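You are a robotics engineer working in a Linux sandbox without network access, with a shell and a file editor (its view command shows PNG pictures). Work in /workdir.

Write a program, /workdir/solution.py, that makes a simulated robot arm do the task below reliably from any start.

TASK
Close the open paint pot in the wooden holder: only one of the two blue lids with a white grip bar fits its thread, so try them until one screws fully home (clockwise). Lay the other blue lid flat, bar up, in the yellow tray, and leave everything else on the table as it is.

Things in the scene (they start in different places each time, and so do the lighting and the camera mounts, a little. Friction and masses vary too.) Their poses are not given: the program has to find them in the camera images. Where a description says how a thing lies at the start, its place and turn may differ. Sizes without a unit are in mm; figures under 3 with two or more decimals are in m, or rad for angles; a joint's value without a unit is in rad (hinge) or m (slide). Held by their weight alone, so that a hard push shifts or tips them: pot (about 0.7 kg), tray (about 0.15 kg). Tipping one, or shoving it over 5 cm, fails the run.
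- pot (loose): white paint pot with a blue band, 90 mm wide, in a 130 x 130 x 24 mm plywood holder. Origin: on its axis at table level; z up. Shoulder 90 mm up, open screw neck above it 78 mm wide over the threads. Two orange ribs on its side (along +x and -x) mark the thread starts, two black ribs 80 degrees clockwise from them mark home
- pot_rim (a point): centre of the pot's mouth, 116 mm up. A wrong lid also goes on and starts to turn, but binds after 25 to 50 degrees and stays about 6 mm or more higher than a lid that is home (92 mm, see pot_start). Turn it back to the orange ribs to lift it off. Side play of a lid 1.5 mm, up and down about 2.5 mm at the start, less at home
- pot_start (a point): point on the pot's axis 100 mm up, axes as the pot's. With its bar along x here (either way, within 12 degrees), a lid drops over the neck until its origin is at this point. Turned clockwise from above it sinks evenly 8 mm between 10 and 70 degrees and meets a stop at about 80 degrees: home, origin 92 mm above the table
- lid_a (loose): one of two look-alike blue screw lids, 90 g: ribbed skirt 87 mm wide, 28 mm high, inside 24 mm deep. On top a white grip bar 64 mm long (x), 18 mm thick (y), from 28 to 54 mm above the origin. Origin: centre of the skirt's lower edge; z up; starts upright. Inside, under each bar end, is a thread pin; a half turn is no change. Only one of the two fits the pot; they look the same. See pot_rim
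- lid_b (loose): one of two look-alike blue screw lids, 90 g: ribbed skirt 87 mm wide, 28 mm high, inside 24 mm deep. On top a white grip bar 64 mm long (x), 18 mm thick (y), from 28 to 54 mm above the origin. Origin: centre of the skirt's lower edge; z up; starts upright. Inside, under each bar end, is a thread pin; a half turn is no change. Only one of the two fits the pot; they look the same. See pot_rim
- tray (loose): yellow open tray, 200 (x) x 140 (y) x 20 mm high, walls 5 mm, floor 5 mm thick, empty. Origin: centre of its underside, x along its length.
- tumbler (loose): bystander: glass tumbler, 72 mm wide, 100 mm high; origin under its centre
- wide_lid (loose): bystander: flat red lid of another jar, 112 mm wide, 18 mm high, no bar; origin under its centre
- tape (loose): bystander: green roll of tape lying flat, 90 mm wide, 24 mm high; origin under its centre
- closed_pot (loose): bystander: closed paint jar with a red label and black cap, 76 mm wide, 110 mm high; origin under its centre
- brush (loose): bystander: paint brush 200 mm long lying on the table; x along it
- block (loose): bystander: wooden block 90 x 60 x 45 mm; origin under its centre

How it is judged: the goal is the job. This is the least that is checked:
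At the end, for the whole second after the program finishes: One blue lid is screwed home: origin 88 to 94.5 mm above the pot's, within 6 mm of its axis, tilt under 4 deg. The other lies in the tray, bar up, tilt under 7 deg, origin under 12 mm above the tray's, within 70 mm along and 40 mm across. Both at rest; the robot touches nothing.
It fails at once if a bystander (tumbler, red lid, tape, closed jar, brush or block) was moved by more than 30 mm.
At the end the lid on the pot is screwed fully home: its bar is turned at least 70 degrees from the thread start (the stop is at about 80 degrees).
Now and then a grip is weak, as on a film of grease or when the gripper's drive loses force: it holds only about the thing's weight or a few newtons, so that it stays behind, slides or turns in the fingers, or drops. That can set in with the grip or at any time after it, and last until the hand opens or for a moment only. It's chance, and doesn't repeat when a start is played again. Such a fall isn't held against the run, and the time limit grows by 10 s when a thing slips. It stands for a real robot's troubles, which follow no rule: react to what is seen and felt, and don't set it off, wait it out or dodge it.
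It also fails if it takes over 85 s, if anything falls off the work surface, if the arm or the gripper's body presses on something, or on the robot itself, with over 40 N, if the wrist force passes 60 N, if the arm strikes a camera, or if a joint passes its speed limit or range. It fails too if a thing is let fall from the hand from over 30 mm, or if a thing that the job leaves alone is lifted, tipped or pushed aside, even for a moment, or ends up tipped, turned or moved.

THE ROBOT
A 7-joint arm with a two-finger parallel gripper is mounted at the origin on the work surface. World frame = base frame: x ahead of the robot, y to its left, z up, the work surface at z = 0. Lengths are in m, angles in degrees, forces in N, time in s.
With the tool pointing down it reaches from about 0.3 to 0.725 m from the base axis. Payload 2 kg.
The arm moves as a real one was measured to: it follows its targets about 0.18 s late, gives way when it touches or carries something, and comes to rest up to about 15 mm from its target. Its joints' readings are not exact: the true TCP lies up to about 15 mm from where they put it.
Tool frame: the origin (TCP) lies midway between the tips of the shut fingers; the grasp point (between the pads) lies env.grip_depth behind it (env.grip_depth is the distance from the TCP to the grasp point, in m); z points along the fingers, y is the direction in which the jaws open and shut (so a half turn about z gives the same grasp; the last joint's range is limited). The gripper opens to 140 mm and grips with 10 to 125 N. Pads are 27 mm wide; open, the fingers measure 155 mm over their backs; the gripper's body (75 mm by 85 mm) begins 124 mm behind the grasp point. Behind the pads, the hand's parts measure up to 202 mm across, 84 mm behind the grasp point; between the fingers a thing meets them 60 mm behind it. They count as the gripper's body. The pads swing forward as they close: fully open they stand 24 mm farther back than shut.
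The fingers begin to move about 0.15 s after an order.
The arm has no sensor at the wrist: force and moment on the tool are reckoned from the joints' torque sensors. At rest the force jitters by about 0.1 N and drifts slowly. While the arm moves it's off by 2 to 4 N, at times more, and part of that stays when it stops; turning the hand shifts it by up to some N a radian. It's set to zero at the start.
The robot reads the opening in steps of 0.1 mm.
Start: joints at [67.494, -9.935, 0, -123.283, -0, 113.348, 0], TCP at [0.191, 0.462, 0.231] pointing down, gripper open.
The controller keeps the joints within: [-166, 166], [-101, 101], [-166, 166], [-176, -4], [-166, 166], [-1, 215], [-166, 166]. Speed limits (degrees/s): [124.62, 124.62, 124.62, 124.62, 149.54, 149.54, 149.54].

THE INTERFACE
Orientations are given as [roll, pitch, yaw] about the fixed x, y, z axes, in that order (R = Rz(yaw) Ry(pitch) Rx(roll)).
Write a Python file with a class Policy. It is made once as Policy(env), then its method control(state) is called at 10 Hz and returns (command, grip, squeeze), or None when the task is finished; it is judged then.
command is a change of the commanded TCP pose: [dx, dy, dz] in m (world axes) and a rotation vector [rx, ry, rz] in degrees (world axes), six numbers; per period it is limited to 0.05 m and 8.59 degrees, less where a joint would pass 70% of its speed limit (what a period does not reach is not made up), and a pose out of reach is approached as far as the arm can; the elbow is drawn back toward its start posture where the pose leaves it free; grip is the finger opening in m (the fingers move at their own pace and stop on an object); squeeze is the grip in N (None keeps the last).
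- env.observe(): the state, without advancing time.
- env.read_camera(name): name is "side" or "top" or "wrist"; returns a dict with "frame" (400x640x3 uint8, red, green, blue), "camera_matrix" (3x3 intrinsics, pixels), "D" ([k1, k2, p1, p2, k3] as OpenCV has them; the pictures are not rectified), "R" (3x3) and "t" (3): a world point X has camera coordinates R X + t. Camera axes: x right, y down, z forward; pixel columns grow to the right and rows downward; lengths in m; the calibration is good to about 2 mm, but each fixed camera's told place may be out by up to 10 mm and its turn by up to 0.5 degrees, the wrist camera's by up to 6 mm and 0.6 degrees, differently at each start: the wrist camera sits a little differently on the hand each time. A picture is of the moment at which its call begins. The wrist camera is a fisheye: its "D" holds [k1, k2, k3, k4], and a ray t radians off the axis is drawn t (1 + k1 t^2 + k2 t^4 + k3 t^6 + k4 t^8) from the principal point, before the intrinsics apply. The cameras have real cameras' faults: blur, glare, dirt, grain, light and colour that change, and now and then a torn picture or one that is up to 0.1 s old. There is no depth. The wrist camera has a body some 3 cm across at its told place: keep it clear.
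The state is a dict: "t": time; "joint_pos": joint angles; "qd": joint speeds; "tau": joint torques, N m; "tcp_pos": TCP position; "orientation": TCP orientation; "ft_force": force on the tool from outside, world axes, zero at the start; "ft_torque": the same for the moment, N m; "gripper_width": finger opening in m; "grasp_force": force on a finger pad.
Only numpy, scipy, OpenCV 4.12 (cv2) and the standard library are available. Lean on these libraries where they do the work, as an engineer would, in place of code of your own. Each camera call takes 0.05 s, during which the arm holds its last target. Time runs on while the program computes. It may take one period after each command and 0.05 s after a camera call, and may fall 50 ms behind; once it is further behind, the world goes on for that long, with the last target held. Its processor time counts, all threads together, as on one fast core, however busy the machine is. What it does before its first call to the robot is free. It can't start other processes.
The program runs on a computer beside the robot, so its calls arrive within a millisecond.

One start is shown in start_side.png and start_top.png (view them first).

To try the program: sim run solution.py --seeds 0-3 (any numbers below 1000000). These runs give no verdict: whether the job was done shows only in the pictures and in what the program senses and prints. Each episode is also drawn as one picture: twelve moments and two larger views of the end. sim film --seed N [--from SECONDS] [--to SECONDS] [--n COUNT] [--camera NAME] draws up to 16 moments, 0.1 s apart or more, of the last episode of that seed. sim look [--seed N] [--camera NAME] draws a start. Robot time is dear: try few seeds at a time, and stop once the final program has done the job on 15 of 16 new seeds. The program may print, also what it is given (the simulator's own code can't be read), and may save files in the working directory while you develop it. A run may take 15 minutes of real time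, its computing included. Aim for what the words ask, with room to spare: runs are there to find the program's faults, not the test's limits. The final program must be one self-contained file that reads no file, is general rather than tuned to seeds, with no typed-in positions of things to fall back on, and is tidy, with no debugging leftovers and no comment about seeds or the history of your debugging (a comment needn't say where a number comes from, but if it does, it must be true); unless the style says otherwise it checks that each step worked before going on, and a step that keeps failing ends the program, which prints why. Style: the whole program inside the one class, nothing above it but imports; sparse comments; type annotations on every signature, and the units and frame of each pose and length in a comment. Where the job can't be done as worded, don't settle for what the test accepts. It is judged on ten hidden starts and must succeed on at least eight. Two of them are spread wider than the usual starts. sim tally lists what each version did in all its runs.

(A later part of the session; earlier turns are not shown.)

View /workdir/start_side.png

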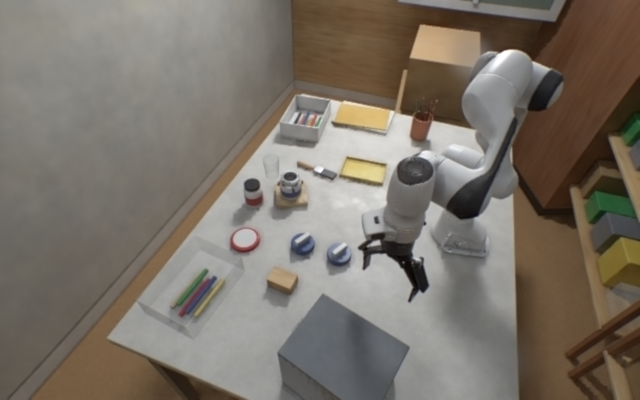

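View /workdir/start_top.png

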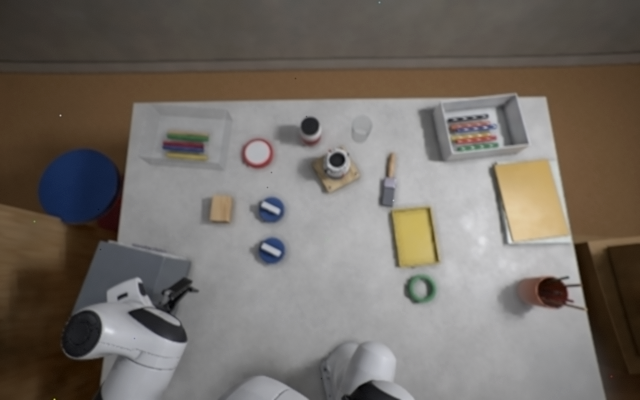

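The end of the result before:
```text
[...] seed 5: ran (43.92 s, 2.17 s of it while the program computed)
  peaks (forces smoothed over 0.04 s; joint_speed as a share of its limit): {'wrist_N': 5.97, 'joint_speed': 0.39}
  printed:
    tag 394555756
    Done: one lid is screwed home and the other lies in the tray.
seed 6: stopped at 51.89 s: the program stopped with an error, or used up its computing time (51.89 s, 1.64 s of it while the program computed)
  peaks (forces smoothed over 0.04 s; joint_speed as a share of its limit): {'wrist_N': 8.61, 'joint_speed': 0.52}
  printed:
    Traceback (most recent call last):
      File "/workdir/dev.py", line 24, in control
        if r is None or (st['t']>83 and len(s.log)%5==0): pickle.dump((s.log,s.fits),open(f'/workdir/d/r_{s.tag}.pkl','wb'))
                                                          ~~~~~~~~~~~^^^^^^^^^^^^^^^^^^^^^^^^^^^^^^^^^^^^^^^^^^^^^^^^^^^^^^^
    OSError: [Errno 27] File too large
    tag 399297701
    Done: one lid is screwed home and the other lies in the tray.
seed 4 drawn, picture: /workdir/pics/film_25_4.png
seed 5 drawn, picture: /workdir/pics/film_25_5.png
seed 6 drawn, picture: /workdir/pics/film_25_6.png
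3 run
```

```bash
cd /workdir; ls -la d/r_*; python3 show.py 404232387 t 13 27 | cut -c1-150; python3 show.py 404232387 f 14 26 >/dev/null
```

View /workdir/pics/film_25_6.png

View /workdir/m.png

```text
-rw-r--r-- 1 agent agent  7651882 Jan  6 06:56 d/r_050564186.pkl
-rw-r--r-- 1 agent agent 62554815 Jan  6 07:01 d/r_394555756.pkl
-rw-r--r-- 1 agent agent 67108864 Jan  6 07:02 d/r_399297701.pkl
-rw-r--r-- 1 agent agent 63322741 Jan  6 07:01 d/r_404232387.pkl
13.01 seat/travel/mo z172.2 e[20. 94.9 -2.8] [-1.2 0.5 12.9] F[2.1 2.5 -0.5] t7 0.56 w14.7 g70
13.11 seat/travel/mo z173.1 e[19.2 90. -1.9] [-0.9 0.4 12.7] F[1.9 2.5 -0.9] t7 0.58 w14.7 g70
13.21 seat/travel/mo z173.6 e[17. 82.2 -1.4] [-0.7 0.3 12. ] F[1.7 3.4 -0.1] t7 0.59 w14.7 g70
13.31 seat/travel/mo z173.6 e[14.3 71.6 -1.4] [-0.4 0.3 11. ] F[2. 2.5 0.2] t7 0.61 w14.7 g70
13.41 seat/travel/mo z173.5 e[11.5 58. -1.5] [-0.1 0.3 9.5] F[0.5 2.1 -1.3] t7 0.48 w14.7 g70
13.51 seat/travel/mo z173.2 e[9.2 41.2 -1.8] [0. 0.2 7.6] F[0.4 1. -1.5] t7 0.52 w14.7 g70
13.61 seat/travel/mo z172.9 e[7.2 21.3 -2.1] [0.1 0.2 5.2] F[1.9 1.9 -0.8] t7 0.58 w14.7 g70 rel[21.9  9.3 140.2] -5.2 pot 48.3
13.71 seat/wait   z173.0 e[5.5 3.6 -2. ] [0.2 0.1 3.1] F[1.2 2.2 -1.5] t7 0.53 w14.7 g70 rel[7.6 -1.3 140.3] -3.1 pot 48.3
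13.81 seat/wait   z173.0 e[4.2 -6.3 -2. ] [0.2 0.1 1.7] F[1.9 1.6 -1.4] t7 0.60 w14.7 g70 rel[-0.6 -7. 140.4] -1.8 pot 48.3
13.91 seat/wait   z173.1 e[3.7 -9.5 -1.9] [0.2 0.1 1. ] F[1.8 2.5 -1.4] t7 0.64 w14.7 g70 rel[-3.4 -8.7 140.4] -1.1 pot 48.3
14.01 seat/move   z173.1 e[4.9 -8.5 1.1] [0.2 0.1 0.7] F[2.  2.1 -0.9] t7 0.60 w14.7 g70 rel[-2.6 -10.2 138.1] -0.7 pot 48.1
14.16 seat/move   z173.0 e[5.9 -3.6 4. ] [0.2 0.1 0.4] F[1.9 1. -0.7] t7 0.58 w14.7 g70 rel[1.3 -6.7 138. ] -0.3 pot 48.1
14.26 seat/wait   z172.3 e[4.7 -0.9 3.3] [0.2 0.1 0.3] F[2.3 1.5 -1. ] t7 0.64 w14.7 g70 rel[2.5 -4. 137.3] -0.2 pot 48.1
14.36 seat/wait   z170.3 e[3. 0.6 1.4] [0.3 0.2 0.2] F[2.  1.8 -0.5] t7 0.57 w14.7 g70 rel[2.5 -1.6 135.4] -0.1 pot 48.1
14.46 seat      z168.2 e[1.2 0.5 0.8] [0.3 0.2 -0.2] F[2.3 2.2 -0.5] t7 0.68 w14.7 g70 rel[1.2 -0.4 132.4] 0.4 pot 48.5
14.61 seat      z166.7 e[-0.1 -0.6 0.7] [0.3 0.1 0.1] F[2.5 2.3 0. ] t7 0.52 w14.7 g70 rel[-0.4 -0.1 130.9] 0.1 pot 48.1
14.76 seat      z166.1 e[-0.4 -1.  1.6] [0.3 0. 0. ] F[2.4 2.4 0.1] t7 0.52 w14.7 g70 rel[-0.9 -0.2 130.5] 0.1 pot 48.1
14.91 seat      z165.1 e[-0.5 -0.1 2.2] [0.3 -0.  0. ] F[2.1 2.1 0.1] t7 0.68 w14.7 g70 rel[-0.2  0.4 129.7] 0.1 pot 48.2
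15.06 seat      z164.1 e[-0.7 1.1 2.7] [0.3 -0.1 0.1] F[2.1 1.1 0. ] t7 0.63 w14.7 g70 rel[0.4  1.3 128.7] 0.1 pot 48.2
15.21 seat      z163.2 e[-0.8 1.4 3.3] [0.3 -0.1 0.1] F[2.3 1.1 0. ] t7 0.60 w14.7 g70 rel[0.7  1.6 127.5] 0.2 pot 48.2
15.36 seat      z162.4 e[-1.  0.7 3.9] [0.2 -0.1 0.2] F[2.2 1.3 -0. ] t7 0.63 w14.7 g70 rel[-0.  1.2 127.2] 0.2 pot 48.1
15.51 seat      z161.5 e[-1.2 -0.1 4.5] [0.2 -0.1 -0.1] F[2.1 1.5 0. ] t7 0.60 w14.7 g70 rel[-0.7  0.9 126.3] 0.4 pot 48.3
15.66 seat      z160.6 e[-1.7 -0.1 4. ] [0.2 -0.2 0. ] F[2.1 1.4 0.4] t7 0.59 w14.7 g70 rel[-1.1  1.2 125.5] 0.4 pot 48.1
15.81 seat      z159.9 e[-1.7 0.6 3.5] [0.2 -0.2 -0. ] F[1.8 1.3 0.6] t7 0.59 w14.7 g70 rel[-0.5  1.7 124.9] 0.3 pot 48.2
15.96 seat      z159.7 e[-1.6 1.3 3.6] [0.2 -0.2 0.1] F[1.7 1.2 0.6] t7 0.59 w14.7 g70 rel[0.  2.1 124.3] 0.2 pot 48.2
16.11 seat      z159.7 e[-1.6 1.3 4. ] [0.2 -0.2 0. ] F[1.7 1.2 0.4] t7 0.58 w14.7 g70 rel[0.1  2. 124.1] 0.2 pot 48.2
16.26 seat      z159.6 e[-1.6 0.6 4.1] [0.2 -0.2 -0. ] F[1.1 1.2 -0. ] t7 0.55 w14.7 g70 rel[-0.4  1.6 124.1] 0.2 pot 48.2
16.41 seat      z159.1 e[-1.5 -0.1 3.9] [0.1 -0.2 0.1] F[0.9 1.1 0.3] t7 0.47 w14.7 g70 rel[-0.9  1. 123.2] 0.1 pot 48.0
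16.56 seat      z158.4 e[-1.3 -0.1 3.6] [0.1 -0.1 -0.2] F[1. 1.5 0.4] t7 0.60 w14.7 g70 rel[-0.8  0.8 122.5] 0.5 pot 48.3
16.71 seat      z157.9 e[-1.9 -0.4 3.3] [0.1 -0.1 -0.1] F[1.2 1.3 0.4] t7 0.62 w14.7 g70 rel[-1.5  1.2 121.6] 0.4 pot 48.2
16.86 seat      z157.4 e[-1.1 0.8 3.2] [0.1 -0.1 -0. ] F[1. 1. 0.3] t7 0.58 w14.7 g70 rel[-0.  1.3 121.1] 0.4 pot 48.2
17.01 seat      z156.9 e[-0.8 1.2 3. ] [0.1 -0.1 0.1] F[0.4 0.9 0.4] t7 0.48 w14.7 g70 rel[0.5  1.4 120.6] 0.2 pot 48.1
17.16 seat      z156.5 e[-0.9 0.9 2.8] [0.1 -0.1 -0. ] F[0.3 1.2 0.5] t7 0.54 w14.7 g70 rel[0.2  1.2 120.4] 0.3 pot 48.3
17.31 seat      z156.1 e[-1.1 0.1 2.7] [0.1 -0.1 0.1] F[0.3 1.3 0.3] t7 0.53 w14.7 g70 rel[-0.6  0.9 120.8] 0.2 pot 48.0
17.46 seat      z155.7 e[-0.9 -0.5 3.9] [0.1 -0.1 0.1] F[0.6 1.5 0.4] t7 0.53 w14.7 g70 rel[-0.9  0.4 120.6] 0.2 pot 48.0
17.61 seat      z155.3 e[-0.7 -0.5 5. ] [0. -0.1 -0. ] F[0.8 1.8 0.5] t7 0.57 w14.7 g70 rel[-0.8  0.2 120. ] 0.2 pot 48.1
17.76 seat      z154.5 e[-0.5 0.  5.6] [0. -0.1 -0. ] F[1.1 1.6 0.3] t7 0.61 w14.7 g70 rel[-0.3  0.3 119.1] 0.3 pot 48.2
17.91 seat      z153.1 e[-1. -0.5 5.8] [0. -0.  0.2] F[0.8 1.8 0.6] t7 0.59 w14.7 g70 rel[-1.  0.4 117.4] -0.0 pot 48.0
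18.06 seat      z151.6 e[0.5 0. 5.8] [-0. -0. -0.1] F[0.7 1.4 0.8] t7 0.57 w14.7 g70 rel[0.4 -0.4 116.1] 0.2 pot 48.3
18.21 seat      z150.1 e[1.3 -0.  5.8] [-0.  0. -0.6] F[0.8 1. 0.8] t7 0.54 w14.7 g70 rel[0.8 -1. 114.5] 0.7 pot 48.7
18.36 seat      z148.8 e[1. -0.1 6. ] [-0.  0.1 -0.2] F[1.5 0.8 0.4] t7 0.43 w14.7 g70 rel[0.5 -0.8 113.3] 0.3 pot 48.3
18.51 seat      z147.9 e[1.3 -0.3 6.5] [-0.  0.1 -0.2] F[1.2 0.7 0.6] t7 0.39 w14.7 g70 rel[0.6 -1.1 112.4] 0.3 pot 48.3
18.66 seat      z146.8 e[1.3 -0.5 6.9] [-0.1 0.2 -0.3] F[0.7 0.6 0.5] t7 0.32 w14.7 g70 rel[0.4 -1.2 111.9] 0.4 pot 48.4
18.81 seat      z145.4 e[1.3 -0.5 7. ] [-0.1 0.1 -0.5] F[0.7 0.9 0.6] t7 0.22 w14.7 g70 rel[0.5 -1.3 110.2] 0.5 pot 48.6
18.96 seat      z143.9 e[1. -0.2 7.1] [-0.1 0. -0.2] F[1. 0.7 0.8] t7 0.23 w14.7 g70 rel[0.5 -0.9 108.7] 0.2 pot 48.3
19.11 seat      z142.4 e[0.7 -0.1 7.5] [-0.1 -0. -0.1] F[1. 0.4 0.4] t7 0.20 w14.7 g70 rel[0.4 -0.6 107.4] 0.2 pot 48.2
19.26 seat      z141.0 e[0.9 -0.2 7.9] [-0.1 -0. -0.2] F[1. 0.8 0.3] t7 0.30 w14.7 g70 rel[0.4 -0.8 105.6] 0.4 pot 48.4
19.41 seat      z139.3 e[1. -0.3 7.9] [-0.1 -0. -0.3] F[1. 0.9 0.7] t7 0.25 w14.7 g70 rel[0.4 -1. 103.9] 0.5 pot 48.4
19.56 screw/twist  z137.9 e[0. -0.  8.3] [-0.1 -0.  2.7] F[0.5 1.4 2.9] t7 0.12 w14.7 g70 rel[0.3 -1. 102.5] 0.5 pot 48.4
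19.66 screw/twist  z137.9 e[0.2 -0.1 10.2] [-0.1 -0.  5.7] F[0.5 1.9 2.9] t7 0.66 w14.7 g70 rel[0.3 -1.1 102.5] 0.5 pot 48.4
19.81 screw/twist  z137.8 e[0.2 -0.5 11.3] [-0.1 -0.1 7.3] F[-0.6 2.5 4.2] t7 0.67 w14.7 g70 rel[-0.  -1.7 102.4] 2.1 pot 48.7
19.96 screw/twist  z137.8 e[0.2 -0.7 11.8] [-0.1 -0.1 7.9] F[-1.1 3.5 5.4] t7 0.63 w14.7 g71 rel[-0.1 -1.5 102.3] 4.1 pot 48.2
20.11 screw/twist  z137.7 e[0.3 -0.7 12.5] [-0.1 -0.1 8.1] F[-0.8 2.8 5. ] t7 0.68 w14.7 g71 rel[0.1 -1.6 102.3] 6.8 pot 48.1
20.26 screw/twist  z137.6 e[0.2 -0.9 12.8] [-0.1 -0.1 8.1] F[-1.2 3.  5.9] t7 0.60 w14.7 g71 rel[0.  -1.5 102.2] 9.9 pot 48.3
20.41 screw/twist  z137.4 e[0.1 -1.1 13. ] [-0.1 -0.1 8.1] F[-0.2 3.2 5.8] t7 0.59 w14.7 g71 rel[-0.2 -1.5 101.9] 12.8 pot 48.1
20.56 screw/twist  z137.0 e[0.1 -1.2 13. ] [-0.1 -0.1 8.1] F[0.3 3.2 5.8] t7 0.63 w14.7 g71 rel[-0.3 -1.3 101.6] 15.9 pot 48.2
20.71 screw/twist  z136.6 e[0.1 -1.1 13.1] [-0.1 -0.1 8.1] F[-0.3 3.2 5.5] t7 0.61 w14.7 g71 rel[-0.2 -1.4 101.2] 18.8 pot 48.0
20.86 screw/twist  z136.2 e[0.2 -1.1 13. ] [-0.1 -0.2 8. ] F[-0.3 2.6 5.9] t7 0.57 w14.7 g71 rel[-0.1 -0.9 100.8] 21.6 pot 47.8
21.01 screw/twist  z135.7 e[0. -1.1 13.3] [-0.1 -0.2 8. ] F[-1.5 3.5 5.1] t7 0.46 w14.7 g71 rel[0.  -0. 100.3] 24.7 pot 47.9
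21.16 screw/twist  z135.2 e[0.1 -1.1 13.1] [-0.1 -0.2 8. ] F[-2.3 3.4 6.2] t7 0.44 w14.7 g71 rel[0.4 -0.6 99.8] 27.8 pot 48.1
21.31 screw/twist  z134.8 e[0.1 -1.1 12.9] [-0.1 -0.2 8. ] F[-1.7 2.9 6.1] t7 0.43 w14.7 g71 rel[0.5 0.1 99.4] 30.6 pot 47.8
21.46 screw/twist  z134.3 e[0.1 -1. 13. ] [-0.1 -0.2 8. ] F[-1.2 3.8 5.5] t7 0.44 w14.7 g71 rel[0.7 0.3 98.9] 33.7 pot 47.9
21.61 screw/twist  z133.8 e[0. -1. 12.9] [-0.1 -0.2 8. ] F[-1.4 4.1 5.8] t7 0.40 w14.7 g71 rel[0.6 -0.5 98.4] 37.5 pot 48.7
21.76 screw/twist  z133.4 e[0. -1.1 12.4] [-0.1 -0.2 8. ] F[-1.1 4.1 6.8] t7 0.42 w14.7 g71 rel[0.7 0.2 98. ] 39.7 pot 48.0
21.91 screw/twist  z133.0 e[0.1 -1.1 12. ] [-0.1 -0.2 8. ] F[-0.7 4.1 6.5] t7 0.40 w14.7 g71 rel[0.7 0. 97.6] 43.1 pot 48.3
22.06 screw/twist  z132.4 e[0. -0.7 12. ] [-0.1 -0.2 8. ] F[0.2 4.8 5.6] t7 0.42 w14.7 g71 rel[0.9 -0.1 97. ] 46.6 pot 48.9
22.21 screw/twist  z132.0 e[-0. -0.5 12.2] [-0.1 -0.2 8. ] F[0.4 4.4 5.3] t7 0.42 w14.7 g71 rel[1.1 0.9 96.6] 48.7 pot 47.9
22.36 screw/twist  z131.6 e[-0.2 -0.9 12.5] [-0.1 -0.2 8. ] F[0.5 5. 5.2] t7 0.37 w14.7 g71 rel[0.9 0.1 96.2] 51.8 pot 48.0
22.51 screw/twist  z131.1 e[-0.4 -1.4 12.6] [-0.1 -0.2 8. ] F[0.1 5. 5.3] t7 0.40 w14.7 g71 rel[0.4 0.2 95.7] 54.9 pot 48.2
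22.66 screw/twist  z130.9 e[-0.3 -0.6 13.3] [-0.1 -0.2 8. ] F[-0.  5.2 4.7] t7 0.28 w14.7 g71 rel[1. -0.3 95.5] 58.3 pot 48.5
22.81 screw/twist  z130.8 e[-0.2 0. 13.3] [-0.1 -0.2 8.1] F[-1.  4.8 6.4] t7 0.44 w14.7 g71 rel[1.6 -0. 95.4] 61.2 pot 48.5
22.96 screw/twist  z130.8 e[-0.3 -0. 13.8] [-0.1 -0.2 8.1] F[0.4 4.2 5.6] t7 0.45 w14.7 g71 rel[1.5 0.1 95.4] 64.4 pot 48.8
23.11 screw/twist  z130.8 e[-0.2 -0.2 13.8] [-0.1 -0.2 8.1] F[0.2 4.5 6.6] t7 0.37 w14.7 g71 rel[1.8 0.2 95.4] 67.4 pot 48.7
23.26 screw/twist  z130.7 e[-0.3 0. 13.4] [-0.1 -0.2 8.2] F[-0.8 4.2 7.4] t7 0.42 w14.7 g71 rel[1.9 0.3 95.3] 70.3 pot 48.7
23.41 screw/twist  z130.8 e[-0.3 -0. 13.2] [-0.1 -0.3 8.2] F[-1.  3.9 7. ] t7 0.46 w14.7 g71 rel[2.  0.2 95.4] 72.9 pot 48.3
23.56 screw/twist  z130.8 e[-0.3 -0.1 13.3] [-0.1 -0.3 8.2] F[0. 4.2 6.5] t7 0.51 w14.7 g71 rel[1.8 0.1 95.4] 76.7 pot 49.1
23.71 screw/twist  z130.8 e[-0.3 0. 14.2] [-0.1 -0.3 8.2] F[-0.3 3.7 4.7] t7 0.47 w14.7 g71 rel[1.8 0. 95.4] 79.0 pot 48.4
23.86 screw/twist  z130.8 e[0.6 -0.1 14.8] [-0.1 -0.4 8.3] F[0. 4.1 5.4] t7 0.45 w14.7 g71 rel[1.7 -0.1 95.4] 79.3 pot 45.7
24.01 screw/twist  z130.8 e[1.1 -0.5 14.8] [-0.2 -0.5 5.3] F[-0.7 4.7 6. ] t7 0.40 w14.7 g71 rel[1.  0.1 95.4] 80.3 pot 43.8
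24.16 screw/twist  z130.8 e[1.6 -0.7 14.8] [-0.2 -0.6 2.4] F[-0.2 3.8 6.1] t7 0.39 w14.7 g71 rel[0.7 -0. 95.4] 80.8 pot 41.5
24.31 screw/twist  z130.8 e[1.9 -0.6 14.7] [-0.2 -0.6 1.4] F[0.2 4.2 6.1] t7 0.29 w14.7 g71 rel[0.7 0.1 95.4] 80.7 pot 40.3
24.46 let_go/wait  z130.8 e[1.9 -0.6 14.8] [-0.2 -0.6 1. ] F[0.1 4.3 5.9] t7 0.39 w14.7 g71
24.61 let_go/wait  z130.8 e[2. -0.5 14.8] [-0.2 -0.6 1. ] F[0.2 4.3 5.8] t7 0.37 w14.7 g71
24.71 let_go/wait  z129.8 e[1.5 -0.5 13.8] [-0.2 -0.6 0.9] F[1.4 4.4 2. ] t7 0.27 w24.6 g0
24.81 let_go/wait  z125.6 e[0.2 -0.1 9.6] [-0.1 -0.3 0.7] F[2.3 4.6 0.9] t7 0.22 w48.6 g0
24.91 grasp/travel/r z124.2 e[0.  0. -4.5] [0. 0. 0.] F[1.1 4.5 6. ] t7 0.23 w50.0 g3
25.01 grasp/travel/r z124.2 e[0.  0. -15.8] [0. -0. -0.] F[0.8 4.5 5.3] t7 0.27 w50.0 g2
25.11 grasp/travel/r z124.2 e[0.  0. -30.4] [0. -0. -0.] F[2.1 4.4 -0.1] t7 0.23 w59.9 g0
25.21 grasp/travel/r z125.0 e[0.4  0.1 -44.2] [-0. -0.1 -0. ] F[2.  4.6 -1.1] t7 0.21 w79.6 g0
25.31 grasp/travel/r z130.3 e[1.3  0.1 -50.2] [-0. -0.2 -0. ] F[1.4 4.3 -2.7] t7 0.28 w80.0 g0
25.41 grasp/travel/r z141.8 e[1.9  0.1 -43.2] [-0. -0.3 -0.1] F[1.9 4.3 -1.6] t7 0.29 w80.0 g0
25.51 grasp/travel/m z156.5 e[4.1 -4.7 -28.5] [-0. -0.4 -0.8] F[3.  4.1 -1.5] t7 0.25 w80.0 g0
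25.61 grasp/travel/m z169.0 e[9. -17.9 -16. ] [-0. -0.6 -2.8] F[3.4 4.5 -0.7] t7 0.11 w80.0 g0
25.71 grasp/travel/m z175.5 e[15.2 -35.9 -9.5] [-0. -0.6 -5.6] F[4.5 4.2 -0.4] t7 -0.18 w80.0 g0
25.81 grasp/travel/m z177.5 e[22.1 -53.9 -7.5] [-0.1 -0.3 -8.5] F[3.4 2.9 0.4] t7 -0.52 w80.0 g0
25.91 grasp/travel/m z178.1 e[30.3 -67.8 -6.9] [-0.1  0. -11.1] F[4. 2.6 1.4] t7 -0.82 w80.0 g0
26.01 grasp/travel/m z177.6 e[37.2 -74.8 -7.4] [-0.2  0.2 -12.8] F[3. 3.8 0.2] t7 -0.90 w80.0 g0
26.11 grasp/travel/m z177.0 e[40.4 -75.3 -8. ] [-0.4  0.4 -13.3] F[4.7 3.4 1.3] t7 -0.69 w80.0 g0
26.21 grasp/travel/m z177.1 e[39.6 -70.  -7.9] [-0.5  0.5 -13. ] F[3.8 3. -1.6] t7 -0.61 w80.0 g0
26.31 grasp/travel/m z177.9 e[35.5 -59.9 -7.1] [-0.5  0.4 -11.9] F[2.9 3.8 -1.7] t7 -0.64 w80.0 g0
26.41 grasp/travel/m z178.8 e[28.7 -45.6 -6.2] [-0.5  0.4 -10. ] F[1.8 4.2 -1.2] t7 -0.67 w80.0 g0
26.51 grasp/travel/m z179.6 e[19.9 -27.4 -5.4] [-0.5 0.3 -7.4] F[0.9 4. -0.7] t7 -0.59 w80.0 g0
26.61 grasp/wait   z180.0 e[11.4 -10.4 -5. ] [-0.5 0.3 -4.7] F[1.6 4.4 1.2] t7 -0.60 w80.0 g0
26.71 grasp/wait   z180.0 e[5.9 -0.6 -5. ] [-0.5 0.3 -3.1] F[0.8 5.2 0.4] t7 -0.75 w80.0 g0
26.81 grasp/move   z180.0 e[3.7 2. -0.4] [-0.5 0.3 -2.2] F[1.2 5.1 0.4] t7 -0.73 w80.0 g0
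26.96 grasp/move   z180.3 e[2.9 -0.3 12.1] [-0.5 0.3 -1.3] F[0.9 5.7 0. ] t7 -0.87 w80.0 g0
```

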